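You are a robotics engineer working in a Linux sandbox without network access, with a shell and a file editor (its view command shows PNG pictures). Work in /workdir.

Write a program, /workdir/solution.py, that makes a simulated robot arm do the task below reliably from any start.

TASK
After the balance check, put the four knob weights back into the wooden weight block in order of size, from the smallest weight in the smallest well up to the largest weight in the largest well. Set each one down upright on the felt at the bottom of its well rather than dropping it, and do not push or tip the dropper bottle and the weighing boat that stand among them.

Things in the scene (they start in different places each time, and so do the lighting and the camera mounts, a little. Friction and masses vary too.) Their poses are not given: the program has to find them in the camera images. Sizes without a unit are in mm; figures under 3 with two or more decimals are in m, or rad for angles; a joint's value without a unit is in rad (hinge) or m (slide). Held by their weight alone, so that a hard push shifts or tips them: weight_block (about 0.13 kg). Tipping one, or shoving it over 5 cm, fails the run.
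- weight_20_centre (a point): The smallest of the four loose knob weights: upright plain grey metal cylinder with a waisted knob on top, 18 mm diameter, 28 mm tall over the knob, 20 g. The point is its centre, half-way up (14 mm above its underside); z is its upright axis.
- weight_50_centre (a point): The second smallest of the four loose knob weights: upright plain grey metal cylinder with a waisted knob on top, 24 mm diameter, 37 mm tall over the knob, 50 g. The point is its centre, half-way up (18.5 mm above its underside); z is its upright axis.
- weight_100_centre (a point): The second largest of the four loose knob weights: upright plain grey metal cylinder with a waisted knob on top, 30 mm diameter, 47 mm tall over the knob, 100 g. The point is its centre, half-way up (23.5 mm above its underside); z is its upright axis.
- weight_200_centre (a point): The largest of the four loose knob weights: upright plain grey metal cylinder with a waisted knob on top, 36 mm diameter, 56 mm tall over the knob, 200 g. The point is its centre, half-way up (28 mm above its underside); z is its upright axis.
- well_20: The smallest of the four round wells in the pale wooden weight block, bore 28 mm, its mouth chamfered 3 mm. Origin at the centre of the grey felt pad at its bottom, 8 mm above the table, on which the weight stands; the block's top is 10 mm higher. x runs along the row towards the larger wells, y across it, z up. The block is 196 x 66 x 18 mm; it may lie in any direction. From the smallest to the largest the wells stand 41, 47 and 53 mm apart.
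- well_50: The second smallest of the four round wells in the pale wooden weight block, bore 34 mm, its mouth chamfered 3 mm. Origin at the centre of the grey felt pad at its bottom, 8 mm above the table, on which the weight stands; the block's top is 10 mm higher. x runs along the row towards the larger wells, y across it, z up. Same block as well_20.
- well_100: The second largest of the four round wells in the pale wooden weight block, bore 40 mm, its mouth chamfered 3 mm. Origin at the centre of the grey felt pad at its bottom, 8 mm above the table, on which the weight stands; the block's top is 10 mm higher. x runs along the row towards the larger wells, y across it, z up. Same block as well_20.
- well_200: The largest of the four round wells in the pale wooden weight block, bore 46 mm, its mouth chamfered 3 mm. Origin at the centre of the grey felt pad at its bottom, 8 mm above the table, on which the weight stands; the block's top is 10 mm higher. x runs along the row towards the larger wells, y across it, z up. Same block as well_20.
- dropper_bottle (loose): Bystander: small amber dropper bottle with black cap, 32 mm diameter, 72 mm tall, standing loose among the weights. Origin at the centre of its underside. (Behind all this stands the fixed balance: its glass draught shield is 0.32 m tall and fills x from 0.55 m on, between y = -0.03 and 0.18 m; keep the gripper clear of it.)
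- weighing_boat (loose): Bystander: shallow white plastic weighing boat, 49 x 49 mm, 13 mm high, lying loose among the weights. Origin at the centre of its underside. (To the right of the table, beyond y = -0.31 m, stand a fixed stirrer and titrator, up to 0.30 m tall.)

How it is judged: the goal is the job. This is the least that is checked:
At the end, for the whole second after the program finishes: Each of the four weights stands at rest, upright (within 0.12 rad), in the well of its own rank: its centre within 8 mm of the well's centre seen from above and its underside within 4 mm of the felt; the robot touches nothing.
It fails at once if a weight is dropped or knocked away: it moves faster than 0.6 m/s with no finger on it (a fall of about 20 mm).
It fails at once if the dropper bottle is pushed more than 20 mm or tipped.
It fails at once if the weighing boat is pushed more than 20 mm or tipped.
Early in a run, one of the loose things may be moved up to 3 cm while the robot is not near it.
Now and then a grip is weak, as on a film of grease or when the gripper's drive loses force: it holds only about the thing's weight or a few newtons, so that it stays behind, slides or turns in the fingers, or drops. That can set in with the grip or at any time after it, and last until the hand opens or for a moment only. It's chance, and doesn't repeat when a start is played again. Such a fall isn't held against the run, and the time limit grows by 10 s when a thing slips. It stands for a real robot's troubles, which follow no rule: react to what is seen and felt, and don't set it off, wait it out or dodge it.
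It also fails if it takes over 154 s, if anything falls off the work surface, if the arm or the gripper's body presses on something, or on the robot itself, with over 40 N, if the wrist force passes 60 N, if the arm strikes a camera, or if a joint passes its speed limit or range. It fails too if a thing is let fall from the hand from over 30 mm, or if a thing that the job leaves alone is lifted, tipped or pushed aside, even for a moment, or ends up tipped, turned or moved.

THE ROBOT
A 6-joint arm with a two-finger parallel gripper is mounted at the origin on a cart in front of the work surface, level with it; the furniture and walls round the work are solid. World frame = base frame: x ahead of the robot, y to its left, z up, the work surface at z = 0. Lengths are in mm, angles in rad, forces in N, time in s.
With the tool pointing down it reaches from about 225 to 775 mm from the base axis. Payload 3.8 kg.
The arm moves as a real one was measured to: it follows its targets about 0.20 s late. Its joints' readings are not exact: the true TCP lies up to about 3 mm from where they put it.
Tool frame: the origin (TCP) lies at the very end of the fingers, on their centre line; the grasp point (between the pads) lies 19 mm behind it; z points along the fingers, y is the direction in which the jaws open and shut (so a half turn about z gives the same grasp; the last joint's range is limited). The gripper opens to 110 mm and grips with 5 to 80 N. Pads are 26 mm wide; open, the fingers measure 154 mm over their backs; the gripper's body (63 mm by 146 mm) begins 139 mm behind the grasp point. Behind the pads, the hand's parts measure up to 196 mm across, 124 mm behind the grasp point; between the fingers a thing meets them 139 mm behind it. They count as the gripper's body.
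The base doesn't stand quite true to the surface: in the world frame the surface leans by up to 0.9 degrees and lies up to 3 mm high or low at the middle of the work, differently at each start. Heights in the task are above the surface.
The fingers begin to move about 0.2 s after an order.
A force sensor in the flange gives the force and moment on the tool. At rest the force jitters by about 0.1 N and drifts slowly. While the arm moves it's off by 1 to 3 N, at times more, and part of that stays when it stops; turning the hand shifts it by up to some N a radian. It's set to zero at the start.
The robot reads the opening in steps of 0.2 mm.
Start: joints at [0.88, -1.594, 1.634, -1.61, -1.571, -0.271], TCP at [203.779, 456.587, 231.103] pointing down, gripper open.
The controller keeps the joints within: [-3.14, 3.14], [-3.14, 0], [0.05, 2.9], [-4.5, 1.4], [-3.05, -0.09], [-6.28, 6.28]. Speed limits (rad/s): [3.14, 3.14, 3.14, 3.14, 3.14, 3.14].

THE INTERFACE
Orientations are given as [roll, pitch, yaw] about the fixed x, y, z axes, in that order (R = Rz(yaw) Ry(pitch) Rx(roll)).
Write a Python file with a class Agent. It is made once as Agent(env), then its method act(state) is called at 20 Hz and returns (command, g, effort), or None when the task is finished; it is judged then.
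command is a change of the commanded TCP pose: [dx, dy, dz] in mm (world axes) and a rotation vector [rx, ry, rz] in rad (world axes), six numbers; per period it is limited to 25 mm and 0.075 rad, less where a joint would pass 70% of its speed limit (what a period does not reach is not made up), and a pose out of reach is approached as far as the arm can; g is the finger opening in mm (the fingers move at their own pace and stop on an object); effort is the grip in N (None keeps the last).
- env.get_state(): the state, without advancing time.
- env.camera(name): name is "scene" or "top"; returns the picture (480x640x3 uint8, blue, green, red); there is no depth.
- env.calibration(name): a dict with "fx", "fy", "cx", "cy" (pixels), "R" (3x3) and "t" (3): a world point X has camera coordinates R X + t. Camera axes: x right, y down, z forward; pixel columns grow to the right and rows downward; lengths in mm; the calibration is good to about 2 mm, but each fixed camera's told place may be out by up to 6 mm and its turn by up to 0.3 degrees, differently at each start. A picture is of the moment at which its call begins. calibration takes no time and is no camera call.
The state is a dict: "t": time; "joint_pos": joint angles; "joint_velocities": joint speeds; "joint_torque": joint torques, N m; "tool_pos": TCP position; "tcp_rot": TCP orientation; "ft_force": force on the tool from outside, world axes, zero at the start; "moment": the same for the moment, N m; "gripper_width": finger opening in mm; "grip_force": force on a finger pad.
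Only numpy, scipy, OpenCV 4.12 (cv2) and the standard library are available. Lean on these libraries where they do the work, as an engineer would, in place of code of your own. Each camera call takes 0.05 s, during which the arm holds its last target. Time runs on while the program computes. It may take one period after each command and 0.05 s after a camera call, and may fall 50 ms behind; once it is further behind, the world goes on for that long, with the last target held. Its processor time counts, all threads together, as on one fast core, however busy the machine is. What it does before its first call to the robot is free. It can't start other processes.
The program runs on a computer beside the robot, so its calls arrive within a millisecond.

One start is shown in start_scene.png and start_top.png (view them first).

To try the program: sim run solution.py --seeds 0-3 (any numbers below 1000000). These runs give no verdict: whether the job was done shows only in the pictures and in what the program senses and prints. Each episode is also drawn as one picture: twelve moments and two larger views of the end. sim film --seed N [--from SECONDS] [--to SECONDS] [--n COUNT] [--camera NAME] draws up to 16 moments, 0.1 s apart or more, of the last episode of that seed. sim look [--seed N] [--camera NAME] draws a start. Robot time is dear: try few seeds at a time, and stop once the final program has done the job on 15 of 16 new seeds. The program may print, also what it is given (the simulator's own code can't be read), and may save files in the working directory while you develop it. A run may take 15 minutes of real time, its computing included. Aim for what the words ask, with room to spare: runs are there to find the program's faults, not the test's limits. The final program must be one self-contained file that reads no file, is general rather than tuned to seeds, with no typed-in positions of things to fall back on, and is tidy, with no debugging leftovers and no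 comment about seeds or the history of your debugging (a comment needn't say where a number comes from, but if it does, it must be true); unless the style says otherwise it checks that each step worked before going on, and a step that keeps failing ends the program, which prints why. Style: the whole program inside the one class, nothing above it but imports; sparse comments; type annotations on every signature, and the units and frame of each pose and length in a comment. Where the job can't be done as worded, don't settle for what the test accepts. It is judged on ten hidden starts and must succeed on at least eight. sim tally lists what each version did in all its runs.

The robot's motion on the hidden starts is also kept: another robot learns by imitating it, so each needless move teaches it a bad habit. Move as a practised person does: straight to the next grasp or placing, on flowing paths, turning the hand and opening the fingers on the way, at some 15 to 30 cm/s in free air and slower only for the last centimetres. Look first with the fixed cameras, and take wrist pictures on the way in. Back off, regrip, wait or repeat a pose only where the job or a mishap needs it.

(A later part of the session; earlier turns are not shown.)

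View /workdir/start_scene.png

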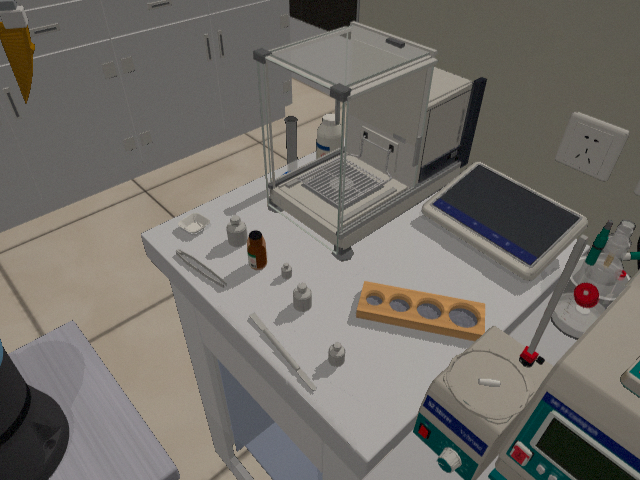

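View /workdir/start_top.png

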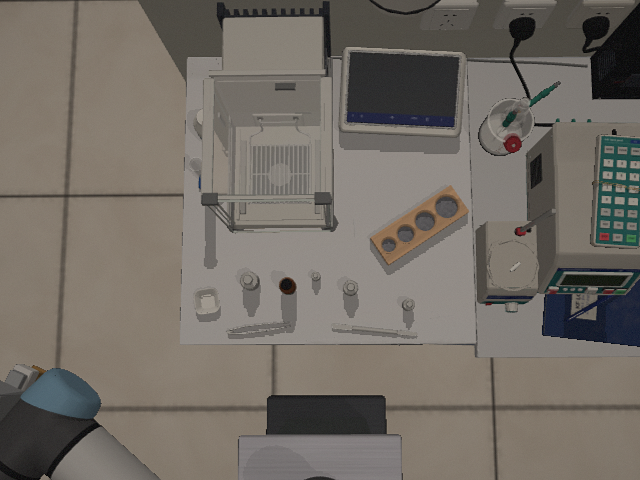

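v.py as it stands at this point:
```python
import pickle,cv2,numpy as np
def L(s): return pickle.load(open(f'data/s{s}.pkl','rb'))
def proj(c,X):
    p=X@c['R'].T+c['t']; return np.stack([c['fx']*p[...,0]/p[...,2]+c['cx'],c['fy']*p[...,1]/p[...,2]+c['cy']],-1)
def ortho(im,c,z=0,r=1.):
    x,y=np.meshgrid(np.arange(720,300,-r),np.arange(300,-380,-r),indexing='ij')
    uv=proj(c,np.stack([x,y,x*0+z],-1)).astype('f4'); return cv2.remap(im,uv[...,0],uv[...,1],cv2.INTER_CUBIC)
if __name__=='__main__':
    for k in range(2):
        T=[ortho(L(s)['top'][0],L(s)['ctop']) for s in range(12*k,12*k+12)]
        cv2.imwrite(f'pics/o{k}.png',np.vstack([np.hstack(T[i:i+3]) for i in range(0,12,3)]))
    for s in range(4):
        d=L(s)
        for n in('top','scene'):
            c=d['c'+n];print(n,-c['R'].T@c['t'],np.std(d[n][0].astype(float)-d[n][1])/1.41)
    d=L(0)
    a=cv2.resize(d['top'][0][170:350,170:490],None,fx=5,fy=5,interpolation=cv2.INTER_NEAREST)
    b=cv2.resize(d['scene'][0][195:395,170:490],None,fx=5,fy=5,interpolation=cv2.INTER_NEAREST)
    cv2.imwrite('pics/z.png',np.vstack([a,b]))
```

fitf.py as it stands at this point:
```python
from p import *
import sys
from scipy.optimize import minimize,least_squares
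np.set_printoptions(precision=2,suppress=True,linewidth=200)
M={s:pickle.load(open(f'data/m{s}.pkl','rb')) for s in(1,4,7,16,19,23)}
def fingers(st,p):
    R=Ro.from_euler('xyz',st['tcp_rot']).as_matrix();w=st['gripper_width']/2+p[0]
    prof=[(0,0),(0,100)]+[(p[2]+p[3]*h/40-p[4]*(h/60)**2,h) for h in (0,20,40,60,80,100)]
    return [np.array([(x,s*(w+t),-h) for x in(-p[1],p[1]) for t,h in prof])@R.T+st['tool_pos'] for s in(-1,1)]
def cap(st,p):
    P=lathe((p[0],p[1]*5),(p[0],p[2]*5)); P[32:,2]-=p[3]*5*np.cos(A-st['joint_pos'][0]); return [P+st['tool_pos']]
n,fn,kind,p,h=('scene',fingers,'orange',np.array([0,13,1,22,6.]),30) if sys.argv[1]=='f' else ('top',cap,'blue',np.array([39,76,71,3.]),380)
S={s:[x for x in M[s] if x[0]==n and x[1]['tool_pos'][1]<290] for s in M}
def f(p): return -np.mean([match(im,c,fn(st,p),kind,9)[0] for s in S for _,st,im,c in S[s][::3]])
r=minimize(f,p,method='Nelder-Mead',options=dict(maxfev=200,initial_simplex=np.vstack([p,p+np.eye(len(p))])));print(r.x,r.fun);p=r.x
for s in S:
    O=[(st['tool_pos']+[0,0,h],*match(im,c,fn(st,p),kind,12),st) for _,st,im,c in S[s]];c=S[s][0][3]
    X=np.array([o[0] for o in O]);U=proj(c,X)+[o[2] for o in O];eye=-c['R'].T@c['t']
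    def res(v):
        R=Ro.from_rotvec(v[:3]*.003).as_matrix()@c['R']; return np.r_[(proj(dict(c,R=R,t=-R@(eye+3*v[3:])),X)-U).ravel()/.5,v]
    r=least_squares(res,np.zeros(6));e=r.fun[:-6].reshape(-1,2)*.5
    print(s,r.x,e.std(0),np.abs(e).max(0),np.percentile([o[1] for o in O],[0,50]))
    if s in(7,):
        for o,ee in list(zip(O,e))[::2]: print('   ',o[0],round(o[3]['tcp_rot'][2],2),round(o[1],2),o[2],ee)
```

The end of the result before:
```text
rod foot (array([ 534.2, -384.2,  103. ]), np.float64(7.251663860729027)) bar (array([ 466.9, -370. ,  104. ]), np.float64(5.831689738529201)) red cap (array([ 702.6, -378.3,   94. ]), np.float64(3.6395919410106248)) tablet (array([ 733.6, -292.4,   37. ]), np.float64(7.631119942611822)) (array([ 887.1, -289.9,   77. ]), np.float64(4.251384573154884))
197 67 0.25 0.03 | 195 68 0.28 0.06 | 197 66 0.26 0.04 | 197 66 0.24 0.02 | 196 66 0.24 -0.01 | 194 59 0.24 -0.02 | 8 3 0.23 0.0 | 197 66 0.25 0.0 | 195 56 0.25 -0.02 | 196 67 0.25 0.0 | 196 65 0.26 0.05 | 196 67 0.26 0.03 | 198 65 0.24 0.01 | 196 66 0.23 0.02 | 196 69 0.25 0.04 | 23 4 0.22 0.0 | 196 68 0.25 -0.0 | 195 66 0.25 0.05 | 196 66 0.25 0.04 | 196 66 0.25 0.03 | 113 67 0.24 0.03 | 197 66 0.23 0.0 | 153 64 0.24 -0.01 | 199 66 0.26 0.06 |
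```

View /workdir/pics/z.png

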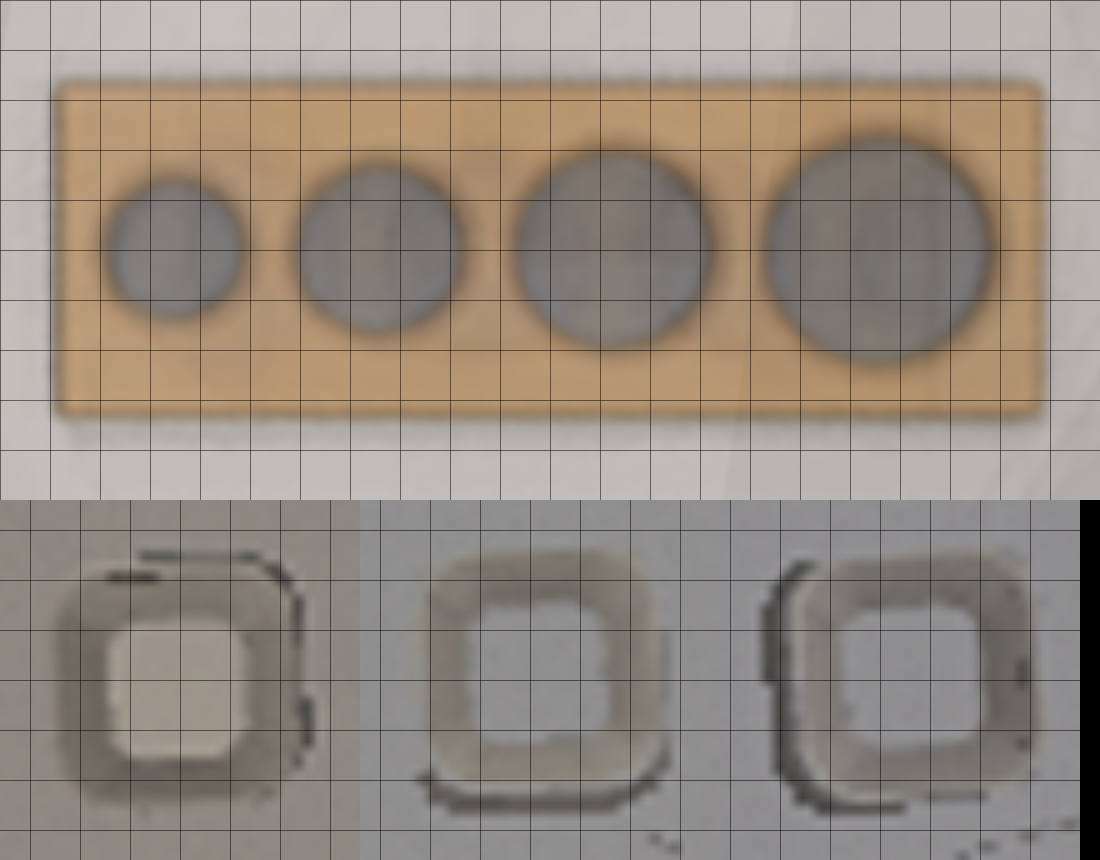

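```bash
cd /workdir; cat > solution.py <<'E'
from collections import deque
from collections.abc import Callable, Generator, Iterable
from itertools import product
from types import SimpleNamespace as Record
from typing import Any

import cv2
import numpy as np
from numpy import ndarray as Array
from scipy.optimize import least_squares
from scipy.spatial.transform import Rotation


class Agent:
    """Puts the four knob weights into their wells, smallest first.

    Things are found by matching their outlines in both cameras. On the move, the cameras are
    registered to the arm: "scene" by the orange fingers, "top" by the blue cap of the wrist.
    """

    # Lengths are in mm, angles in rad, times in s and forces in N, in the world frame unless a
    # comment names another. A hand pose is [x, y, z, yaw, tilt] of the TCP; tilt is about the
    # jaws' axis and 0 when pointing down. A thing's frame is at the centre of its underside, z up.
    WEIGHTS = (("20 g", 18, 28), ("50 g", 24, 37), ("100 g", 30, 47), ("200 g", 36, 56))  # diameter, height, mm
    GRIP_HEIGHT = (12.5, 14.0, 15.0, 16.0)  # fingertips, z in the weight's frame, mm
    WELL_X = (-75.0, -34.0, 13.0, 66.0)  # block frame, mm
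    FELT, BLOCK_TOP = 8.0, 18.0  # z in the block frame, mm
    TABLE = np.array([[335.0, -305.0], [730.0, 280.0]])  # corners of the searched area, world xy, mm
    KEEP_OUT = np.array([  # lower and upper corners of the fixed equipment, world, mm
        [[548, -33, -50], [1000, 183, 325]],  # balance
        [[350, -900, -50], [1000, -310, 120]],  # stirrer
        [[400, -900, -50], [1000, -365, 300]],  # stirrer's rod and titrator
        [[730, -310, -50], [1000, -30, 80]],  # balance's terminal
    ], dtype=float)
    LOOKOUT = np.array([290.0, 150.0, 130.0, -2.6, 0.0])  # hand pose that hides none of the table, world
    EFFORT = 15.0  # N
    PERIOD = 0.05  # s
    TRIES = 4
    Steps = Generator[None, None, Any]

    def __init__(self, env: Any) -> None:
        cv2.setNumThreads(1)
        self.env = env
        self.weights = [self._make_weight(rank) for rank in range(4)]
        self.block = self._make_thing("block", "orange", 33, self.BLOCK_TOP, [self._box((-98, 98), (-33, 33), (0, 18))])
        self.block.holes = [[self._lathe((w.radius + 5, z)) + [x, 0, 0] for z in (self.FELT, 15)]
                            for w, x in zip(self.weights, self.WELL_X)]
        self.bottle = self._make_thing("bottle", "dark", 16, 72, [self._lathe((16, 0), (16, 46), (10, 72))])
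        self.boat = self._make_thing("boat", "grey", 30, 13, [self._square(14, 5, 1), self._square(24, 12, 13)])
        self.things = [self.block, self.bottle, *self.weights[:0:-1], self.boat, self.weights[0]]
        self.correction = np.zeros(15)
        self.marks: dict[tuple, tuple[Array, Array]] = {}  # a point of the arm (world, mm) and its pixel
        self.ties: list[Array] = []  # a thing's pixel in "scene" and in "top"
        self.state: dict[str, Any] = {}
        self.held: Record | None = None
        self.target: Record | None = None
        self.looked = Record(time=0.0, name="top")
        self.job = self._work()

    def act(self, state: dict[str, Any]) -> tuple[Array, float, float] | None:
        if not self.state:
            self.sent = np.r_[state["tool_pos"], state["tcp_rot"][2], 0.0]  # commanded hand pose, world
            self.opening = state["gripper_width"]  # mm
            self._halt(self.sent)
        self.state = state
        try:
            next(self.job)
        except StopIteration:
            return None
        except RuntimeError as reason:
            print(f"Giving up: {reason}")
            return None
        step = np.average(self.trail, axis=0, weights=np.hanning(len(self.trail) + 2)[1:-1]) - self.sent
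        step /= max(1.0, np.linalg.norm(step[:3]) / 24, np.linalg.norm(step[3:]) / 0.06)
        turn = Rotation.from_matrix(self._attitude(self.sent + step) @ self._attitude(self.sent).T)
        self.sent = self.sent + step
        return np.r_[step[:3], turn.as_rotvec()], float(self.opening), self.EFFORT

    # ---- The job ----

    def _work(self) -> Steps:
        self._survey()
        tries = [0] * len(self.weights)
        while waiting := [w for w in self.weights if not w.seated]:
            weight = self.target = waiting[0]
            if tries[weight.rank] == self.TRIES:
                raise RuntimeError(f"the {weight.name} is not in its well after {self.TRIES} tries")
            tries[weight.rank] += 1
            if weight.rot[2, 2] < 0.99:
                yield from self._stand_up(weight)
            elif (yield from self._pick(weight)):
                yield from self._place(weight)
            yield from self._let_go(weight)
        yield from self._follow([(self.lead + [0, 0, 25, 0, 0], 170)])
        yield from self._settle(1.0)
        print("All four weights stand in their wells.")

    def _pick(self, weight: Record) -> Steps:
        opening = 2 * weight.radius + 22  # mm
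        grip = self.GRIP_HEIGHT[weight.rank]  # above the weight's underside, mm

        def aim() -> Array:
            return weight.pos + [0, 0, grip]  # TCP, world, mm

        def plan() -> list[tuple[Array, float]]:
            onward = self._choose_yaw(self._well(weight) + [0, 0, grip], opening)
            goal = np.r_[aim(), self._choose_yaw(aim(), opening, onward), 0]
            return self._route(goal, opening, weight.height - grip) + [(goal, 90)]

        yield from self._follow(plan(), aim, plan, opening=opening)
        return (yield from self._grip(weight, grip))

    def _grip(self, weight: Record, hang: float) -> Steps:
        # hang: how far the weight will reach below the TCP, mm
        yield from self._settle(4.0)
        widths = deque(maxlen=3)
        for _ in range(30):
            self.opening = self.opening - 6 if self.opening > 2 * weight.radius else 0.0
            yield
            widths.append(self.state["gripper_width"])
            if self.opening == 0 and np.ptp(widths) < 0.5 and self.state["grip_force"] > 0.3:
                break
        if abs(widths[-1] - 2 * weight.radius) > 3:
            print(f"The fingers closed to {widths[-1]:.1f} mm and missed the {weight.name}.")
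            return False
        self.held, weight.hang, weight.gripped = weight, hang, widths[-1]
        return True

    def _slipped(self) -> bool:
        return self.state["gripper_width"] < self.held.gripped - 2

    def _place(self, weight: Record) -> Steps:
        opening = 2 * weight.radius + 14  # mm

        def aim() -> Array:
            return self._well(weight) + [0, 0, weight.hang]  # TCP, world, mm

        def plan() -> list[tuple[Array, float]]:
            return self._route(np.r_[aim(), self._choose_yaw(aim(), opening), 0], opening, 16)

        while (yield from self._follow(plan(), aim, plan, stop=self._slipped)):
            print(f"The {weight.name} slipped.")
            yield from self._settle(1.0)
            if self.state["gripper_width"] < 0.6 * weight.radius:
                return
            # It now hangs by its knob.
            weight.gripped, weight.hang = self.state["gripper_width"], 0.85 * weight.height
            if np.linalg.norm(self.sent[:2] - weight.pos[:2]) < 25:
                yield from self._set_down(weight.pos + [0, 0, weight.hang])
                return
        yield from self._set_down(aim())

    def _set_down(self, point: Array) -> Steps:
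        # point: the TCP where the held weight should touch down, world, mm
        weight = self.held
        forces = deque([self.state["ft_force"][2]], maxlen=8)

        def touched() -> bool:
            forces.append(self.state["ft_force"][2])
            slow = self.state["tool_pos"][2] - self.sent[2] < 6
            return forces[-1] - np.median(forces) > (2.0 if slow else 5.0) or self._slipped()

        goal, up = np.r_[point, self.lead[3:]], np.eye(5)[2]
        path = [(goal + 16 * up, 120), (goal + 2 * up, 45), (goal - 4 * up, 10), (goal - 20 * up, 15)]
        if not (yield from self._follow(path, stop=touched)):
            print(f"No support was felt under the {weight.name}.")
        self._halt(np.r_[self.sent[:2], self.state["tool_pos"][2] + 0.3, self.sent[3:]])
        weight.pos = np.r_[self.sent[:2], point[2] - weight.hang]

    def _let_go(self, weight: Record) -> Steps:
        # Opens the hand, withdraws it and checks where the weight has ended up.
        self.held = None
        self.opening = 2 * weight.radius + 14
        for _ in range(30):
            yield
            if self.state["gripper_width"] > self.opening - 8:
                break
        else:
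            raise RuntimeError("the fingers do not open")
        back = np.r_[-self._attitude(self.lead)[:, 2], 0, 0]
        weight.rot, weight.seen = np.eye(3), {}
        yield from self._follow([(self.lead + weight.height * back, 150)])
        if not self._stands_there(weight, self._look("scene")):
            yield from self._follow([(self.lead + [0, 0, 30, 0, 0], 150)])
            yield from self._settle(5.0)
            if not self._stands_there(weight, self._look("scene")):
                yield from self._find_again(weight)
        miss = weight.pos - self._well(weight)
        weight.seated = weight.rot[2, 2] > 0.99 and np.linalg.norm(miss[:2]) < 7 and abs(miss[2]) < 4

    def _find_again(self, weight: Record) -> Steps:
        print(f"Looking for the {weight.name}.")
        self.target = None
        yield from self._follow(self._route(self.LOOKOUT, self.opening, 0))
        yield from self._settle(5.0)
        before = np.full(3, np.inf)
        for _ in range(6):
            views = {name: self._look(name) for name in self.cameras}
            for view, thing in product(views.values(), self.things):
                if thing.seen:
                    self._track(thing, view)
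            if self._search_fallen(weight, views) and np.linalg.norm(weight.pos - before) < 3:
                return
            before = weight.pos
        raise RuntimeError(f"the {weight.name} cannot be found at rest on the table")

    def _stand_up(self, weight: Record) -> Steps:
        # Grips a fallen weight with the hand tilted, and swings it upright onto a free spot.
        print(f"The {weight.name} has fallen over; standing it up.")
        opening = 2 * weight.radius + 20  # mm
        grasp, release, hang = self._plan_stand_up(weight, opening)
        back = np.r_[-self._attitude(grasp)[:, 2], 0, 0]
        yield from self._follow(self._route(grasp + 25 * back, opening, 10) + [(grasp, 60)], opening=opening)
        if (yield from self._grip(weight, hang)):
            if not (yield from self._follow(self._route(release, opening, 16), stop=self._slipped)):
                yield from self._set_down(release[:3])

    # ---- Planning ----

    def _plan_stand_up(self, weight: Record, opening: float) -> tuple[Array, Array, float]:
        # Returns the hand poses for grasp and release (world) and the TCP's z in the weight's frame (mm).
        axis = weight.rot[:, 2]
        lean, heading = np.arccos(axis[2]), np.arctan2(axis[1], axis[0])
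        centre = weight.pos + 0.36 * weight.height * axis  # world, mm
        floor = self._table_z(centre) + self.BLOCK_TOP * (self._gap(self.block, centre) < 15)  # world z, mm
        spots = np.array(list(product(np.arange(390.0, 520, 30), np.arange(-240.0, 230, 30), [0.0])))  # world, mm
        spots = spots[np.min([self._gap(t, spots) for t in self._obstacles()], axis=0) > weight.radius + 20]
        spots = spots[np.argsort(np.linalg.norm(spots - centre, axis=1))[:24]]
        options = []
        for sign, share in product((1, -1), (0.4, 0.5, 0.6) if lean > 0.9 else (0.0, 0.5, 1.0)):
            yaw = (heading + np.pi * (sign < 0) + 5.45) % (2 * np.pi) - 5.45
            grasp = np.r_[centre, yaw, sign * share * lean]
            grasp[:3] += 7 * self._attitude(grasp)[:, 2]
            grasp[2] = max(grasp[2], floor + 2.5 + 13 * abs(np.sin(grasp[4])))
            hang = (grasp[:3] - weight.pos) @ axis
            room = min(self._clearance(grasp, opening), 12)
            for spot, new_yaw in product(spots, np.arange(-5.45, 0.83, np.pi / 4)):
                release = np.r_[spot[:2], self._table_z(spot) + hang, new_yaw, grasp[4] - sign * lean]
                worst = min(room, self._clearance(release, opening), 6 * (hang - 13 * abs(np.sin(release[4]))))
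                cost = np.linalg.norm(spot - centre) / 50 + abs(new_yaw - yaw) + abs(yaw - self.lead[3]) - 2 * worst
                options.append((cost, worst, grasp, release, hang))
        _, worst, grasp, release, hang = options[np.argmin([option[0] for option in options])]
        if worst < 0:
            raise RuntimeError(f"there is no room to stand the {weight.name} up")
        return grasp, release, hang

    def _choose_yaw(self, point: Array, opening: float, onward: float | None = None) -> float:
        # Trades room at the TCP point (world, mm) against turning and a view between the fingers.
        sight = point - self.cameras["scene"].eye
        broadside = np.arctan2(sight[1], sight[0]) - np.pi
        yaws = broadside + np.linspace(-1.5, 1.5, 21)
        room = np.array([self._clearance(np.r_[point, yaw, 0], opening) for yaw in yaws])
        cost = 0.3 * np.maximum(16 - room, 0) + 3 * np.maximum(abs(yaws - broadside) - 0.45, 0)
        cost += 0.6 * abs(yaws - self.lead[3])
        if onward is not None:
            cost += 0.5 * abs(yaws - onward)
        if room[np.argmin(cost)] < -2:
            raise RuntimeError(f"there is no room for the hand at {point.round()} mm")
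        return yaws[np.argmin(cost)]

    def _route(self, goal: Array, opening: float, short: float) -> list[tuple[Array, float]]:
        # An arch round the fixed equipment and over the loose things, ending `short` mm above the
        # goal pose (world). Returns hand poses (world), each with its speed in mm/s.
        start = self.lead
        share = np.linspace(0, 1, 17)
        chord = goal[:2] - start[:2]
        length = np.linalg.norm(chord)
        last = (goal + [0, 0, short, 0, 0], 170)
        if length < 10 and np.abs(goal[3:] - start[3:]).max() < 0.2:
            return [last] if start[2] > last[0][2] else []
        side = np.array([-chord[1], chord[0]]) / max(length, 1)
        width = max(opening, self.opening)
        wanted = min(20, *(self._fixed_gap(self._hand(pose, width)) - 1 for pose in (start, goal)))
        best = -np.inf
        for bulge, sign, (early, late) in product((0, 20, 40, 65, 90, 125), (1, -1), ((0, 1), (0.5, 1), (0, 0.5))):
            if sign * side[0] > 0:
                continue
            poses = start + np.outer(share, goal - start)
            poses[:, :2] += np.outer(4 * share * (1 - share), sign * bulge * side)
            poses[:, 3:] = start[3:] + np.outer(np.interp(share, (early, late), (0, 1)), goal[3:] - start[3:])
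            points = self._hand(poses, width)
            if (room := self._fixed_gap(points)) > best:
                best, path, hands = room, poses, points
            if room >= wanted:
                break
        if best < min(wanted, 3):
            raise RuntimeError("there is no clear way past the fixed equipment")

        hang, girth = (self.held.hang + 8, self.held.radius) if self.held else (0, 0)  # round the TCP, mm
        rise = hands[..., 2] - path[:, 2:3]  # above the TCP, mm
        height = np.full(len(path), 35.0 + hang)  # TCP, world z, mm
        for thing in self.things:
            if thing is not self.held:
                top = self._top(thing) + 20
                height = np.maximum(height, np.where(self._gap(thing, hands) < 14, top - rise, 0).max(axis=1))
                height = np.maximum(height, np.where(self._gap(thing, path) < girth + 22, top + hang, 0))
        height[[0, -1]] = np.maximum(height[[0, -1]], (start[2], last[0][2]))
        for _ in range(150):
            height[1:-1] = np.maximum(height[1:-1], (height[:-2] + height[2:]) / 2)
        path[:, 2] = height
        return [(path[0], 170), *((pose, 230 if self.held else 270) for pose in path[1:]), last]

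    def _obstacles(self) -> list[Record]:
        return [thing for thing in self.things if thing is not self.target]

    def _clearance(self, pose: Array, opening: float) -> float:
        # Least distance (mm) from the hand at a pose (world) to anything but the weight it is after.
        points = self._hand(pose, opening)
        gaps = [np.maximum(self._gap(t, points), points[:, 2] - self._top(t)).min()
                for t in self._obstacles() if t is not self.block or pose[2] < self._top(t) - 2]
        return min(self._fixed_gap(points), *gaps)

    def _fixed_gap(self, points: Array) -> float:
        # Least distance (mm) from points (world, mm) to the fixed equipment.
        points = points.reshape(-1, 3).T
        outside = np.maximum(self.KEEP_OUT[:, 0, :, None] - points, points - self.KEEP_OUT[:, 1, :, None])
        return (np.linalg.norm(np.maximum(outside, 0), axis=1) + np.minimum(outside.max(axis=1), 0)).min()

    def _gap(self, thing: Record, points: Array) -> Array:
        # Distance (mm), seen from above, from points (world, mm) to a thing; negative inside it.
        half = thing.rot[:2, 2] * thing.height / 2
        offset = points[..., :2] - thing.pos[:2] - half
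        if thing is self.block:
            return (np.abs(offset @ thing.rot[:2, :2]) - [98, 33]).max(axis=-1)
        return np.linalg.norm(offset, axis=-1) - np.hypot(thing.radius, np.linalg.norm(half))

    @staticmethod
    def _top(thing: Record) -> float:
        # World z, mm.
        return thing.pos[2] + thing.height * thing.rot[2, 2] + thing.radius * np.hypot(*thing.rot[:2, 2])

    def _well(self, weight: Record) -> Array:
        # Centre of the felt, world, mm.
        return self.block.pos + self.block.rot @ [self.WELL_X[weight.rank], 0, self.FELT]

    # ---- Motion ----

    def _halt(self, pose: Array) -> None:
        # The lead pose (world) runs along straight legs; the command is a smooth mean of its trail.
        self.lead = pose.copy()
        self.trail = deque([self.lead] * 7, maxlen=7)

    def _follow(self, path: list[tuple[Array, float]], aim: Callable[[], Array] | None = None,
                plan: Callable[[], list[tuple[Array, float]]] | None = None,
                stop: Callable[[], bool] | None = None, opening: float | None = None) -> Steps:
        # Runs through hand poses (world) at their speeds (mm/s); returns whether `stop` cut it short.
        # With `aim` (the goal's TCP, world, mm) it watches the scene and corrects or replans the path.
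        origin = self.sent[:3]
        aimed = aim() if aim else None
        layout = np.array([thing.pos for thing in self.things])
        while path:
            if stop and stop():
                self._halt(self.sent)
                return True
            if opening and (np.linalg.norm(self.state["tool_pos"] - origin) > 45 or len(path) < 6):
                self.opening = opening
            periods = 1
            if aim and self._watch(np.linalg.norm(self.sent[:2] - aimed[:2]) < 90):
                periods = 2
                now = np.array([thing.pos for thing in self.things])
                if np.abs(now - layout).max() > 5:
                    path, layout = plan(), now
                else:
                    path = [(pose + np.r_[aim() - aimed, 0, 0], speed) for pose, speed in path]
                aimed = aim()
            for _ in range(periods):
                self._advance(path)
            yield
        return False

    def _advance(self, path: list[tuple[Array, float]]) -> None:
        time = self.PERIOD
        while path and time > 0:
            pose, speed = path[0]
            leg = pose - self.lead
            needed = max(np.linalg.norm(leg[:3]) / speed, np.linalg.norm(leg[3:]) / 0.8, 1e-6)
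            self.lead = self.lead + leg * min(time / needed, 1)
            if needed <= time:
                path.pop(0)
            time -= needed
        self.trail.append(self.lead)

    def _settle(self, tolerance: float) -> Steps:
        # Lets the TCP come within `tolerance` mm of the end of the path.
        for _ in range(40):
            if np.linalg.norm(self.state["tool_pos"] - self.lead[:3]) < tolerance:
                self._halt(self.lead)
                return
            self.trail.append(self.lead)
            yield
        raise RuntimeError(f"the arm does not reach {self.lead[:3].round()} mm")

    # ---- Finding things ----

    def _look(self, name: str) -> Record:
        state = self.env.get_state()
        image = self.env.camera(name)
        self.looked = Record(time=state["t"], name=name)
        rot = Rotation.from_euler("xyz", state["tcp_rot"]).as_matrix()
        tcp = state["tool_pos"]  # world, mm
        fingers = self._make_thing("fingers", "orange", 0, 0, self._fingers(state["gripper_width"]))
        ball = self._lathe((35, -52), (62, 0), (35, 52))[::4]
        joints = self._joints(tcp, rot)
        parts = [*fingers.parts[:2], self._box((-34, 34), (-85, 85), (-241, -120))]  # tool frame, mm
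        robot = [part @ rot.T + tcp for part in parts] + [np.vstack([a + ball, b + ball]) for a, b in zip(joints, joints[1:])]
        return Record(name=name, image=image, robot=robot, fingers=fingers, tcp=tcp, rot=rot)

    def _survey(self) -> None:
        self.told = {name: self.env.calibration(name) for name in ("scene", "top")}
        self._apply(self.correction)
        views = {name: self._look(name) for name in self.cameras}
        for thing in self.things:
            if thing is self.block:
                found = self._search_block(views)
            else:
                yaws = np.radians(range(0, 90, 15)) if thing is self.boat else [0]
                found = self._search(thing, views, [self._turn(yaw) for yaw in yaws], 0)
            if found.score < 0.17:
                raise RuntimeError(f"the {thing.name} cannot be found")
            self._adopt(thing, found, 0)
            if len(thing.seen) == 2 and thing is not self.boat and thing is not self.bottle:
                self.ties.append(np.r_[thing.seen["scene"].pixel, thing.seen["top"].pixel])
                self._register()

    def _adopt(self, thing: Record, found: Record, lift: float) -> None:
        # lift: height of the thing's origin above the table, mm
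        thing.rot, thing.lift = found.rot, lift
        thing.seen = {name: hit for name, hit in found.hits.items() if hit.score > 0.6 * found.score}
        self._locate(thing)

    def _locate(self, thing: Record) -> None:
        if thing.seated:
            thing.pos = self._well(thing)
        elif thing.seen:
            points = [self._on_table(name, hit.pixel, thing.lift) for name, hit in thing.seen.items()]
            thing.pos = np.average(points, axis=0, weights=[2 if name == "scene" else 1 for name in thing.seen])

    def _search_block(self, views: dict[str, Record]) -> Record:
        corners = self._project("top", self._box(*(self.TABLE + [[15, -20], [10, -15]]).T, (0,)))
        area = cv2.fillConvexPoly(np.zeros((480, 640), np.uint8), cv2.convexHull(corners.astype(np.int32)), 1)
        blue, _, red = cv2.split(views["top"].image.astype(np.float32))
        warmth = (red - blue) / (red + blue + 10)
        wood = area * (warmth > np.median(warmth[area > 0]) + 0.11)
        contours, _ = cv2.findContours(wood, cv2.RETR_EXTERNAL, cv2.CHAIN_APPROX_NONE)
        if not contours:
            return Record(score=0.0)
        rim = self._on_table("top", max(contours, key=cv2.contourArea)[:, 0], self.BLOCK_TOP)  # world, mm
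        centre, (length, width), degrees = cv2.minAreaRect(rim[:, :2].astype(np.float32))
        yaw = np.radians(degrees + 90 * (length < width))
        found = self._best(self._confirm(self.block, views, np.r_[centre, 0], self._turn(yaw + flip), 0, 16)
                           for flip in (0, np.pi))
        return self._best(self._confirm(self.block, views, found.pos, self._turn(turn) @ found.rot, 0, 16)
                          for turn in np.linspace(-0.018, 0.018, 7))

    def _search(self, thing: Record, views: dict[str, Record], rots: list[Array], lift: float) -> Record:
        # Sweeps the table in "top" and confirms the best places in both views; lift as in _adopt.
        (x0, y0), (x1, y1) = self.TABLE
        others = [t for t in self.things if t is not thing and t is not self.block and t.pos is not None]
        size = 100 if len(rots) == 1 else 200  # side of a tile, mm
        places = []
        for x, y, rot in product(np.arange(x0 + size / 2, x1, size), np.arange(y0 + size / 2, y1, size), rots):
            if self._fixed_gap(np.array([x - size / 2 + 20, y - size / 2 + 20, 150])) < 0:
                continue
            hit = self._match(thing, views["top"], np.array([x, y, lift]), rot, size // 4 + 3, others)
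            pos = self._on_table("top", hit.pixel, lift)
            if hit.visible > 0.6 and self._fixed_gap(pos) > 5:
                places.append(Record(score=hit.score, pos=pos, rot=rot))
        order = np.argsort([-place.score for place in places])[:4 + len(rots) // 3]
        return self._best(self._confirm(thing, views, places[i].pos, places[i].rot, lift, 5) for i in order)

    def _confirm(self, thing: Record, views: dict[str, Record], pos: Array, rot: Array, lift: float, reach: int) -> Record:
        # Matches a thing in both views, within `reach` pixels of a position (world, mm).
        hits = {}
        for name, view in views.items():
            cover = self._in_front(thing, name, pos)
            rough = self._match(thing, view, pos, rot, reach, cover)
            hits[name] = self._match(thing, view, self._on_table(name, rough.pixel, lift), rot, 2, cover)
        score = np.average([hit.score for hit in hits.values()], weights=[hit.visible + 0.01 for hit in hits.values()])
        return Record(score=score, hits=hits, rot=rot, lift=lift, pos=self._on_table("top", hits["top"].pixel, lift))

    def _search_fallen(self, weight: Record, views: dict[str, Record]) -> bool:
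        lying = [self._turn(yaw, np.pi / 2) for yaw in np.radians(range(0, 360, 15))]
        found = self._best([self._search(weight, views, [np.eye(3)], 0), self._search(weight, views, lying, weight.radius)])
        if found.score < 0.2:
            return False
        self._adopt(weight, found, found.lift)
        return True

    def _stands_there(self, weight: Record, view: Record) -> bool:
        # Whether the weight is seen upright about where it was left; if so, its place is updated.
        hit = self._match(weight, view, weight.pos, weight.rot, 7, self._in_front(weight, view.name, weight.pos))
        if hit.visible < 0.4 or hit.score < 0.25:
            return False
        self._adopt(weight, Record(rot=weight.rot, hits={view.name: hit}, score=hit.score), weight.pos[2] - self._table_z(weight.pos))
        return True

    def _watch(self, near: bool) -> bool:
        # Takes a picture when one is due; near the goal only "scene" sees under the hand.
        if self.state["t"] - self.looked.time < (0.29 if len(self.marks) < 10 else 0.49):
            return False
        near = near and sum(key[0] == "top" for key in self.marks) > 1
        view = self._look("scene" if near or self.looked.name == "top" else "top")
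        self._mark(view)
        for thing in self.things:
            if thing is not self.held and not thing.seated:
                self._track(thing, view)
        for thing in self.things:
            self._locate(thing)
        return True

    def _track(self, thing: Record, view: Record) -> None:
        # Checks that a thing is still in its place, and looks around that place if it is not.
        known = thing.seen.get(view.name)
        usual = known.score if known else min(hit.score for hit in thing.seen.values())
        here = self._match(thing, view, thing.pos, thing.rot, 4, self._in_front(thing, view.name, thing.pos))
        if here.visible < 0.5:
            return
        if here.score > 0.7 * usual:
            if here.visible > 0.7 and (not known or np.linalg.norm(here.pixel - known.pixel) > 1.5):
                thing.seen = {view.name: here} if known else {**thing.seen, view.name: here}
        else:
            others = [t for t in self.things if t is not thing and t is not self.held and t is not self.block]
            there = self._match(thing, view, thing.pos, thing.rot, 26 if view.name == "scene" else 19, others)
            if there.visible > 0.6 and there.score > max(0.65 * usual, here.score + 0.08):
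                pos = self._on_table(view.name, there.pixel, thing.lift)
                thing.seen = {view.name: self._match(thing, view, pos, thing.rot, 2, self._in_front(thing, view.name, pos))}
                print(f"The {thing.name} has moved by {np.linalg.norm(pos - thing.pos):.0f} mm.")
        self._locate(thing)

    def _in_front(self, thing: Record, name: str, pos: Array) -> list[Record]:
        # The other things that may hide a position (world, mm) from a camera.
        eye = self.cameras[name].eye[:2]
        return [t for t in (self.bottle, *self.weights) if t is not thing and t is not self.held and t.pos is not None
                and (thing is self.block or np.linalg.norm(t.pos[:2] - eye) < np.linalg.norm(pos[:2] - eye))]

    @staticmethod
    def _best(candidates: Iterable[Record]) -> Record:
        candidates = [Record(score=-1.0), *candidates]
        return candidates[np.argmax([candidate.score for candidate in candidates])]

    # ---- Outline matching ----

    def _match(self, thing: Record, view: Record, pos: Array, rot: Array, reach: int, cover: list[Record] | None) -> Record:
        # Slides the outline of a thing at (pos, rot) (world, mm) up to `reach` pixels over the edges of
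        # a picture, at twice its resolution. Unless `cover` is None, it and the robot are masked out.
        points, normals = self._outline(thing, view.name, pos, rot)
        corner = np.floor(points.min(axis=0)) - 2
        size = (np.ceil(points.max(axis=0)) + 3 - corner).astype(int)
        edges = self._edges(view.image, corner - reach, size + 2 * reach, thing.look)
        clear = np.ones(edges.shape[:2], np.uint8)
        if cover is not None:
            for solid in view.robot + [np.vstack(t.parts) @ t.rot.T + t.pos for t in cover]:
                pixels = 2 * (self._project(view.name, solid) - corner + reach) + 1
                cv2.fillConvexPoly(clear, cv2.convexHull(pixels.astype(np.int32)), 0)
            clear = cv2.erode(clear, np.ones((5, 5), np.uint8))
        nx, ny = normals.T
        expected = np.c_[nx * nx - ny * ny, 2 * nx * ny] if thing.look == "grey" else -normals
        fraction, whole = np.modf(2 * (points - corner) + 0.5)
        cols, rows = whole.astype(int).T
        template = np.zeros((2 * size[1], 2 * size[0], 2), np.float32)
        for right, down in product((0, 1), repeat=2):
            share = np.abs([1 - right, 1 - down] - fraction).prod(axis=1, keepdims=True)
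            np.add.at(template, (rows + down, cols + right), (expected * share / len(points)).astype(np.float32))
        scores = cv2.matchTemplate(cv2.copyTo(edges, clear), template, cv2.TM_CCORR)
        _, score, _, (col, row) = cv2.minMaxLoc(scores[1:-1, 1:-1])
        before, peak, after = np.c_[scores[row + 1, col:col + 3], scores[row:row + 3, col + 1]]
        fine = np.clip(0.5 * (before - after) / np.minimum(before - 2 * peak + after, -1e-6), -0.5, 0.5)
        visible = clear[rows + row + 1, cols + col + 1].mean()
        pixel = self._project(view.name, pos) + (fine + [col + 1, row + 1]) / 2 - reach
        return Record(score=score / max(visible, 0.5), visible=visible, pixel=pixel)

    def _outline(self, thing: Record, name: str, pos: Array, rot: Array) -> tuple[Array, Array]:
        # Pixels and outward normals along the visible contours of a thing at (pos, rot) (world, mm).
        def contour(part: Array) -> tuple[Array, Array]:
            hull = cv2.convexHull(self._project(name, part @ rot.T + pos).astype(np.float32))[:, 0].astype(float)
            sides = np.diff(hull, axis=0, append=hull[:1])
            lengths = np.hypot(*sides.T) + 1e-9
            along = sides / lengths[:, None]
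            normals = along[:, ::-1] * [1, -1]
            starts = np.cumsum(lengths) - lengths
            arc = np.arange(0, lengths.sum(), 0.5)
            i = np.searchsorted(starts, arc, "right") - 1
            samples = np.hstack([hull[i] + along[i] * (arc - starts[i])[:, None], normals[i]])
            return samples, np.column_stack([normals, (normals * hull).sum(axis=1)])

        def outside(samples: Array, lines: Array) -> Array:
            return (samples[:, :2] @ lines[:, :2].T - lines[:, 2]).max(axis=1) > 0.2

        eye = rot.T @ (self.cameras[name].eye - pos)  # thing's frame, mm
        pieces, nearer = [], []
        for i in np.argsort([np.linalg.norm(part.mean(axis=0) - eye) for part in thing.parts]):
            samples, lines = contour(thing.parts[i])
            for other in nearer:
                samples = samples[outside(samples, other) != (thing is self.boat)]
            pieces.append(samples)
            nearer.append(lines)
        for hole in thing.holes:
            (floor, floor_lines), (mouth, mouth_lines) = map(contour, hole)
            pieces.append(np.vstack([floor[~outside(floor, mouth_lines)], mouth[~outside(mouth, floor_lines)]]) * [1, 1, -1, -1])
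        points, normals = np.hsplit(np.vstack(pieces), 2)
        return points, normals

    @staticmethod
    def _edges(image: Array, corner: Array, size: Array, look: str) -> Array:
        # Contrast-normalised gradients of a window (pixels). Grey metal may be lighter or darker than
        # its background, so its gradients are given at twice their angle, which drops their sign.
        window = cv2.getRectSubPix(image, size.tolist(), (corner + (size - 1) / 2).tolist())
        blue, green, red = cv2.split(window.astype(np.float32))
        if look == "grey":
            level = np.log(blue + green + red + 60) / 0.03
        elif look == "dark":
            level = -np.log(blue + 10) / 0.3
        elif look == "orange":
            level = (red - 1.15 * blue) / 5
        else:
            level = 40 * np.clip((blue - red) / (blue + red + 5), 0, 0.2)
        level = cv2.GaussianBlur(cv2.resize(level, None, fx=2, fy=2, interpolation=cv2.INTER_CUBIC), (0, 0), 0.8)
        gx, gy = cv2.Scharr(level, -1, 1, 0, scale=1 / 16), cv2.Scharr(level, -1, 0, 1, scale=1 / 16)
        strength = cv2.magnitude(gx, gy) + 1e-6
        gain = 1 / (cv2.dilate(strength, np.ones((5, 5), np.uint8)) + 1)
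        if look == "grey":
            gx, gy = (gx * gx - gy * gy) / strength, 2 * gx * gy / strength
        return cv2.merge([gx * gain, gy * gain])

    # ---- Registration of the cameras and the table to the arm ----

    def _mark(self, view: Record) -> None:
        key = (view.name, *np.round(view.tcp / 50))
        if key in self.marks or view.rot[2, 2] > -0.9999:
            return
        if view.name == "scene":
            marker, rot, point = view.fingers, view.rot, view.tcp
        else:
            cap = self._lathe((38.1, 0), (38.1, -27.5))  # origin on the tool's axis, x away from the base, mm
            cap[len(cap) // 2:, 2] -= 0.67 * cap[len(cap) // 2:, 0]
            marker = self._make_thing("cap", "blue", 0, 0, [cap])
            rot, point = self._turn(self.state["joint_pos"][0]), view.tcp + [0, 0, 379]
        col, row = self._project(view.name, point)
        if 45 < col < 595 and 60 < row < 435:
            hit = self._match(marker, view, point, rot, 13, None)
            if hit.score > 0.4:
                self.marks[key] = (point, hit.pixel)
                self._register()

    def _register(self) -> None:
        marks = {name: [mark for key, mark in self.marks.items() if key[0] == name] for name in self.cameras}
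        marks = {name: [np.array(column) for column in zip(*pairs)] for name, pairs in marks.items() if pairs}
        ties = np.array(self.ties)
        spread = np.r_[0.5, np.full(len(ties) - 1, 1.3)][:, None]  # block, then weights, mm

        def misfit(correction: Array) -> Array:
            self._apply(correction)
            apart = self._on_table("scene", ties[:, :2], 0) - self._on_table("top", ties[:, 2:], 0)
            errors = [(self._project(name, points) - pixels).ravel() / 0.6 for name, (points, pixels) in marks.items()]
            return np.concatenate([correction, (apart[:, :2] / spread).ravel(), *errors])

        self.correction = least_squares(misfit, self.correction, loss="soft_l1", f_scale=2, max_nfev=5).x
        self._apply(self.correction)
        for thing in self.things:
            self._locate(thing)

    def _apply(self, correction: Array) -> None:
        # correction: each camera's turn and shift, then the table's slopes and height, in standard deviations.
        self.cameras = {}
        for (name, told), (turn, shift) in zip(self.told.items(), correction[:12].reshape(2, 2, 3)):
            self.cameras[name] = Record(
                rot=cv2.Rodrigues(0.003 * turn)[0] @ told["R"], eye=3 * shift - told["R"].T @ told["t"],  # world, mm
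                focal=np.array([told["fx"], told["fy"]]), centre=np.array([told["cx"], told["cy"]]))
        slope = 0.007 * correction[12:14]
        self.normal = np.array([-slope[0], -slope[1], 1])
        self.level = 2 * correction[14] - slope @ self.TABLE.mean(axis=0)  # the table's plane at x = y = 0, world z, mm

    def _table_z(self, point: Array) -> float:
        # World z (mm) of the table under a point (world, mm).
        return self.level - self.normal[:2] @ point[:2]

    def _project(self, name: str, points: Array) -> Array:
        # World points (mm) to pixels.
        camera = self.cameras[name]
        local = (points - camera.eye) @ camera.rot.T
        return camera.centre + camera.focal * local[..., :2] / np.maximum(local[..., 2:], 20)

    def _on_table(self, name: str, pixels: Array, lift: float) -> Array:
        # Pixels to world points (mm) `lift` mm above the table.
        camera = self.cameras[name]
        rays = (pixels - camera.centre) / camera.focal @ camera.rot[:2] + camera.rot[2]
        return camera.eye + rays * (self.level + lift - camera.eye @ self.normal) / (rays @ self.normal)[..., None]

    # ---- Shapes: each part is the convex hull of its points, in the thing's own frame, mm ----

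    @staticmethod
    def _make_thing(name: str, look: str, radius: float, height: float, parts: list[Array]) -> Record:
        # pos and rot: its frame in the world; lift: its origin above the table, mm; seen: its match in each camera
        return Record(name=name, look=look, radius=radius, height=height, parts=parts, holes=[],
                      pos=None, rot=np.eye(3), lift=0.0, seen={}, seated=False)

    def _make_weight(self, rank: int) -> Record:
        mass, diameter, height = self.WEIGHTS[rank]
        profiles = (((1, 0), (1, 0.62)), ((0.93, 0.64), (0.5, 0.69)), ((0.53, 0.87), (0.53, 0.95)), ((0.43, 0.99),))
        parts = [self._lathe(*profile) * [diameter / 2, diameter / 2, height] for profile in profiles]
        weight = self._make_thing(f"{mass} weight", "grey", diameter / 2, height, parts)
        weight.rank = rank
        return weight

    @staticmethod
    def _lathe(*profile: tuple[float, float]) -> Array:
        angle = (np.arange(32) + 0.5) * np.pi / 16
        return np.vstack([np.column_stack([r * np.cos(angle), r * np.sin(angle), np.full(32, z)]) for r, z in profile])

    def _square(self, half: float, rounding: float, z: float) -> Array:
        ring = self._lathe((rounding, z))
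        return ring + np.sign(ring) * [half - rounding, half - rounding, 0]

    @staticmethod
    def _box(xs: Iterable[float], ys: Iterable[float], zs: Iterable[float]) -> Array:
        return np.array(list(product(xs, ys, zs)), dtype=float)

    def _fingers(self, opening: float) -> list[Array]:
        # Both wedges, then the ribs on their backs; tool frame, mm.
        profile = ((0, 0), (1.3, 0), (12.6, -20), (21.6, -40), (28.6, -60), (33.6, -78), (39, -120), (0, -120))
        wedge = np.array([(x, y, z) for x in (-12.9, 12.9) for y, z in profile])
        rib = self._box((-12.9, 12.9), (34, 39.5), (-88, -81))
        return [(part + [0, opening / 2, 0]) * [1, side, 1] for part in (wedge, rib) for side in (1, -1)]

    def _hand(self, poses: Array, opening: float) -> Array:
        # Points (world, mm) on the fingers, the gripper's body and the wrist at one or more hand poses.
        wedges = np.vstack(self._fingers(opening)[:2])
        span = max(73, opening / 2 + 43)
        body = self._box((-32, 0, 32), np.linspace(-span, span, 7), (-158, -235))
        points = np.vstack([wedges, wedges[wedges[:, 0] > 0] * [0, 1, 1], body, self._lathe((44, -270), (44, -385))[::3]])
        return points @ np.swapaxes(self._attitude(poses), -1, -2) + poses[..., None, :3]

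    @staticmethod
    def _joints(tcp: Array, rot: Array) -> list[Array]:
        # Flange, the three wrist joints and the elbow (world, mm) for a tool frame (world, mm).
        third = tcp - 341 * rot[:, 2]
        swing = np.arctan2(third[1], third[0]) - np.arcsin(133.3 / max(np.hypot(*third[:2]), 134))
        side = np.array([-np.sin(swing), np.cos(swing), 0])
        axis = np.cross(rot[:, 2], side)
        second = third - 99.7 * axis / np.linalg.norm(axis)
        first = second - 133.3 * side
        back = [0, 0, 162.5] - first
        span = np.linalg.norm(back)
        bend = np.arccos(np.clip((392.2 ** 2 + span ** 2 - 425 ** 2) / (2 * 392.2 * span), -1, 1))
        elbow = first + Rotation.from_rotvec(bend * side).apply(back) * 392.2 / span
        return [tcp - 241 * rot[:, 2], third, second, first, elbow]

    @staticmethod
    def _turn(yaw: float, tilt: float = 0.0) -> Array:
        return Rotation.from_euler("ZY", [yaw, tilt]).as_matrix()

    @staticmethod
    def _attitude(poses: Array) -> Array:
        # The tool's axes in the world at one or more hand poses.
        return Rotation.from_euler("ZY", poses[..., 3:]).as_matrix() * [1, -1, -1]
E
cat > off.py <<'E'
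from v import *
import time,sys
from solution import Agent
np.set_printoptions(precision=1,suppress=True,linewidth=220)
class Env:
    def __init__(s,d): s.d=d
    def get_state(s): return s.d['st']
    def camera(s,n): return s.d[n][0]
    def calibration(s,n): return s.d['c'+n]
def mk(s,cls=Agent):
    e=Env(L(s));a=cls(e);a.state=e.d['st'];a._survey();return a,e
def replay(s,cls=Agent):
    a,e=mk(s,cls);out=[];tm=[]
    for i,(n,st,im,c) in enumerate(pickle.load(open(f'data/m{s}.pkl','rb'))):
        e.d['st']=a.state=st;e.d[n]=[im];a.looked.time=-9;a.looked.name='top' if n=='scene' else 'scene'
        t=time.time();a._watch(False);tm.append(time.time()-t)
        out.append(a._table_z(np.array([352,225.])))
    return a,np.array(out),np.array(tm)
if __name__=='__main__':
    for s in range(24):
        t=time.time();a,e=mk(s)
        print(s,'%.2f'%(time.time()-t),' | '.join('%s %4.0f %4.0f'%(' '.join('%.2f'%h.score for h in t.seen.values()),*t.pos[:2]) for t in a.things))
    for s,z in {1:1.35,7:2.9,16:1.1,19:.15,23:-.5,4:np.nan}.items():
        a,o,tm=replay(s);T=np.array(a.ties)
        print(s,'zerr',o[[6,9,12,20,-1]]-z,'ms',np.percentile(tm,[50,90,100])*1e3,a.correction,(a._on_table('scene',T[:,:2],0)-a._on_table('top',T[:,2:],0))[:,:2].ravel())
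E
export OPENBLAS_NUM_THREADS=1; python3 off.py
```

```text
0 0.98 0.70 0.76  592 -212 | 0.49 0.54  473    1 | 0.46 0.47  443   61 | 0.45 0.51  429  -78 | 0.40 0.41  422  224 | 0.40 0.39  407 -179 | 0.42 0.40  463  153
1 0.95 0.75 0.74  585 -194 | 0.44 0.57  460    1 | 0.43 0.51  433   77 | 0.46 0.40  413 -169 | 0.46 0.50  412  215 | 0.33 0.48  460  137 | 0.44 0.36  439  -73
2 0.94 0.73 0.77  575 -206 | 0.46 0.57  432  -67 | 0.42 0.49  401 -164 | 0.37 0.40  417  223 | 0.34 0.30  457  151 | 0.47 0.55  471    6 | 0.34 0.28  433   73
3 0.89 0.74 0.77  568 -211 | 0.44 0.53  462  135 | 0.45 0.52  433   70 | 0.50 0.47  410 -174 | 0.48 0.46  461    2 | 0.45 0.45  425  -62 | 0.41 0.46  408  212
4 0.91 0.77 0.77  597 -205 | 0.53 0.57  401 -174 | 0.47 0.50  461  146 | 0.45 0.45  468    8 | 0.47 0.41  434  -61 | 0.32 0.31  411  212 | 0.43 0.30  430   76
5 0.89 0.79 0.71  595 -200 | 0.48 0.56  435   79 | 0.47 0.47  408 -169 | 0.48 0.48  408  211 | 0.48 0.40  463   -2 | 0.37 0.30  435  -77 | 0.38 0.33  453  154
6 0.88 0.75 0.74  590 -207 | 0.49 0.56  413 -173 | 0.50 0.46  461   -3 | 0.48 0.45  440  -75 | 0.47 0.44  430   82 | 0.38 0.33  464  139 | 0.42 0.31  424  220
7 0.89 0.80 0.78  590 -197 | 0.56 0.54  412  224 | 0.53 0.51  430  -77 | 0.49 0.50  431   69 | 0.51 0.44  396 -175 | 0.46 0.33  465  144 | 0.44 0.38  473    6
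8 0.90 0.78 0.77  582 -196 | 0.50 0.61  465    2 | 0.48 0.47  458  144 | 0.45 0.47  434   64 | 0.46 0.45  425  213 | 0.35 0.28  445  -79 | 0.46 0.35  400 -182
9 0.91 0.81 0.77  599 -208 | 0.51 0.57  412 -164 | 0.49 0.48  419  226 | 0.50 0.45  453  145 | 0.47 0.41  428   79 | 0.48 0.49  431  -63 | 0.43 0.33  463    6
10 0.94 0.79 0.76  604 -209 | 0.47 0.55  462    8 | 0.45 0.50  417  212 | 0.45 0.43  461  157 | 0.45 0.40  406 -176 | 0.25 0.49  437   79 | 0.45 0.40  432  -61
11 0.94 0.73 0.74  563 -206 | 0.48 0.53  459  145 | 0.44 0.47  396 -174 | 0.43 0.44  436  -77 | 0.42 0.40  431   64 | 0.52 0.54  401  220 | 0.29 0.21  461   -1
12 0.95 0.74 0.76  575 -195 | 0.48 0.56  467  154 | 0.50 0.47  438  -60 | 0.49 0.50  414  211 | 0.50 0.44  430   66 | 0.46 0.42  397 -166 | 0.45 0.32  465    9
13 0.95 0.80 0.76  601 -197 | 0.48 0.56  410 -163 | 0.50 0.51  432  -63 | 0.45 0.50  410  227 | 0.50 0.44  430   72 | 0.41 0.40  466   -6 | 0.45 0.42  468  157
14 0.95 0.72 0.76  598 -202 | 0.45 0.56  407 -178 | 0.45 0.53  457  153 | 0.44 0.49  433  -57 | 0.41 0.44  436   81 | 0.34 0.51  461    9 | 0.36 0.39  414  222
15 0.96 0.73 0.71  591 -200 | 0.47 0.55  436   79 | 0.49 0.46  462   -7 | 0.41 0.46  459  153 | 0.47 0.43  431  -64 | 0.29 0.36  406 -171 | 0.45 0.39  415  207
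16 0.93 0.81 0.77  588 -206 | 0.50 0.58  454  152 | 0.48 0.51  431   75 | 0.53 0.45  418  206 | 0.49 0.41  469   -6 | 0.42 0.45  399 -177 | 0.44 0.32  443  -74
17 0.92 0.74 0.68  596 -210 | 0.48 0.52  427   83 | 0.41 0.49  409  216 | 0.41 0.45  462  138 | 0.44 0.41  410 -167 | 0.45 0.51  427  -70 | 0.36 0.34  464    4
18 0.97 0.76 0.71  583 -200 | 0.52 0.55  425  218 | 0.47 0.53  413 -182 | 0.46 0.46  431  -67 | 0.46 0.43  471    4 | 0.47 0.51  443   78 | 0.42 0.41  462  138
19 0.95 0.76 0.74  579 -193 | 0.52 0.56  455  158 | 0.49 0.48  407 -171 | 0.42 0.46  409  223 | 0.47 0.50  431   75 | 0.30 0.40  460    1 | 0.45 0.41  425  -76
20 0.96 0.72 0.70  578 -209 | 0.49 0.56  413  205 | 0.33 0.38  431   57 | 0.33 0.31  408 -177 | 0.28 0.33  463  141 | 0.41 0.49  470  -13 | 0.14 0.27  587 -283
21 0.94 0.72 0.76  601 -201 | 0.54 0.57  465   -2 | 0.49 0.52  472  153 | 0.52 0.43  438  -64 | 0.50 0.44  447   68 | 0.43 0.56  404 -172 | 0.44 0.42  421  230
22 0.94 0.71 0.79  577 -210 | 0.47 0.59  406 -174 | 0.48 0.48  433   69 | 0.46 0.43  413  227 | 0.48 0.41  432  -74 | 0.38 0.44  450  148 | 0.39 0.39  462   -6
23 0.94 0.73 0.75  593 -203 | 0.52 0.54  464  145 | 0.41 0.40  418  222 | 0.48 0.33  427  -67 | 0.14 0.28  539 -146 | 0.42 0.45  411 -186 | 0.35 0.34  428   69
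The 20 g weight has moved by 20 mm.
1 zerr [0.3 0.6 0.4 0.6 1.2] ms [27.4 37.1 42.6] [ 0.1  0.3  0.8 -0.3  0.3  0.4  0.5 -0.5 -0.4  2.2 -1.8  0.3 -0.7  0.   0.8] [-0.  -0.1 -1.4  0.2  0.3  0.5 -1.2  0.9  0.3  1.4]
The 200 g weight has moved by 25 mm.
7 zerr [-0.4 -1.7 -1.7 -1.6 -0.9] ms [25.6 30.4 34.3] [-0.3 -0.2  2.   0.6 -0.2  0.7  1.7  0.3 -1.5  2.1 -0.5 -0.4 -0.2  0.2  0.7] [ 0.  -0.1 -0.   1.  -1.6  0.8  0.2 -0.6 -1.2  1.7]
The block has moved by 30 mm.
16 zerr [-1.2  0.1  0.5  0.6  1.4] ms [27.1 32.3 38.3] [ 0.4  0.6  1.5 -0.1 -0.8  1.   0.9  1.6 -0.7  2.4 -0.8 -0.7 -0.  -1.2  2.2] [ 0.1 -0.  -0.6  1.4 -1.6 -0.2 -0.5  1.1 -0.8  0.9]
The 50 g weight has moved by 29 mm.
19 zerr [ 0.5  1.3  0.4  0.4 -0.2] ms [27.3 34.7 38.6] [-0.7 -0.3  0.2  1.6 -0.7  0.   1.4  0.  -1.4  0.8 -2.7  0.6 -0.3 -0.1 -0.1] [-0.1 -0.   0.6  0.  -0.6  0.4 -1.  -0.1 -0.2  0.9]
The 100 g weight has moved by 17 mm.
23 zerr [-0.9 -0.6 -0.5 -0.3  0.5] ms [23.9 30.1 39.3] [ 0.5  0.2  1.4  1.3  0.2  0.3  0.5  0.9  0.8  0.9 -0.  -0.2  0.7 -1.6  1.8] [ 0.6 -0.1 -1.5  0.8 -0.3 -0.1 -5.9  2.7 -0.1 -0.4]
The 20 g weight has moved by 19 mm.
4 zerr [nan nan nan nan nan] ms [19.7 32.5 37.9] [-0.1 -0.5  0.1  1.2  0.  -0.2 -0.2  0.6  1.   1.6 -1.3  1.5  0.1 -0.4  2.1] [ 0.3 -0.1 -0.4  0.4  0.4  2.  -1.4  0.7 -2.2  0.1]
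```

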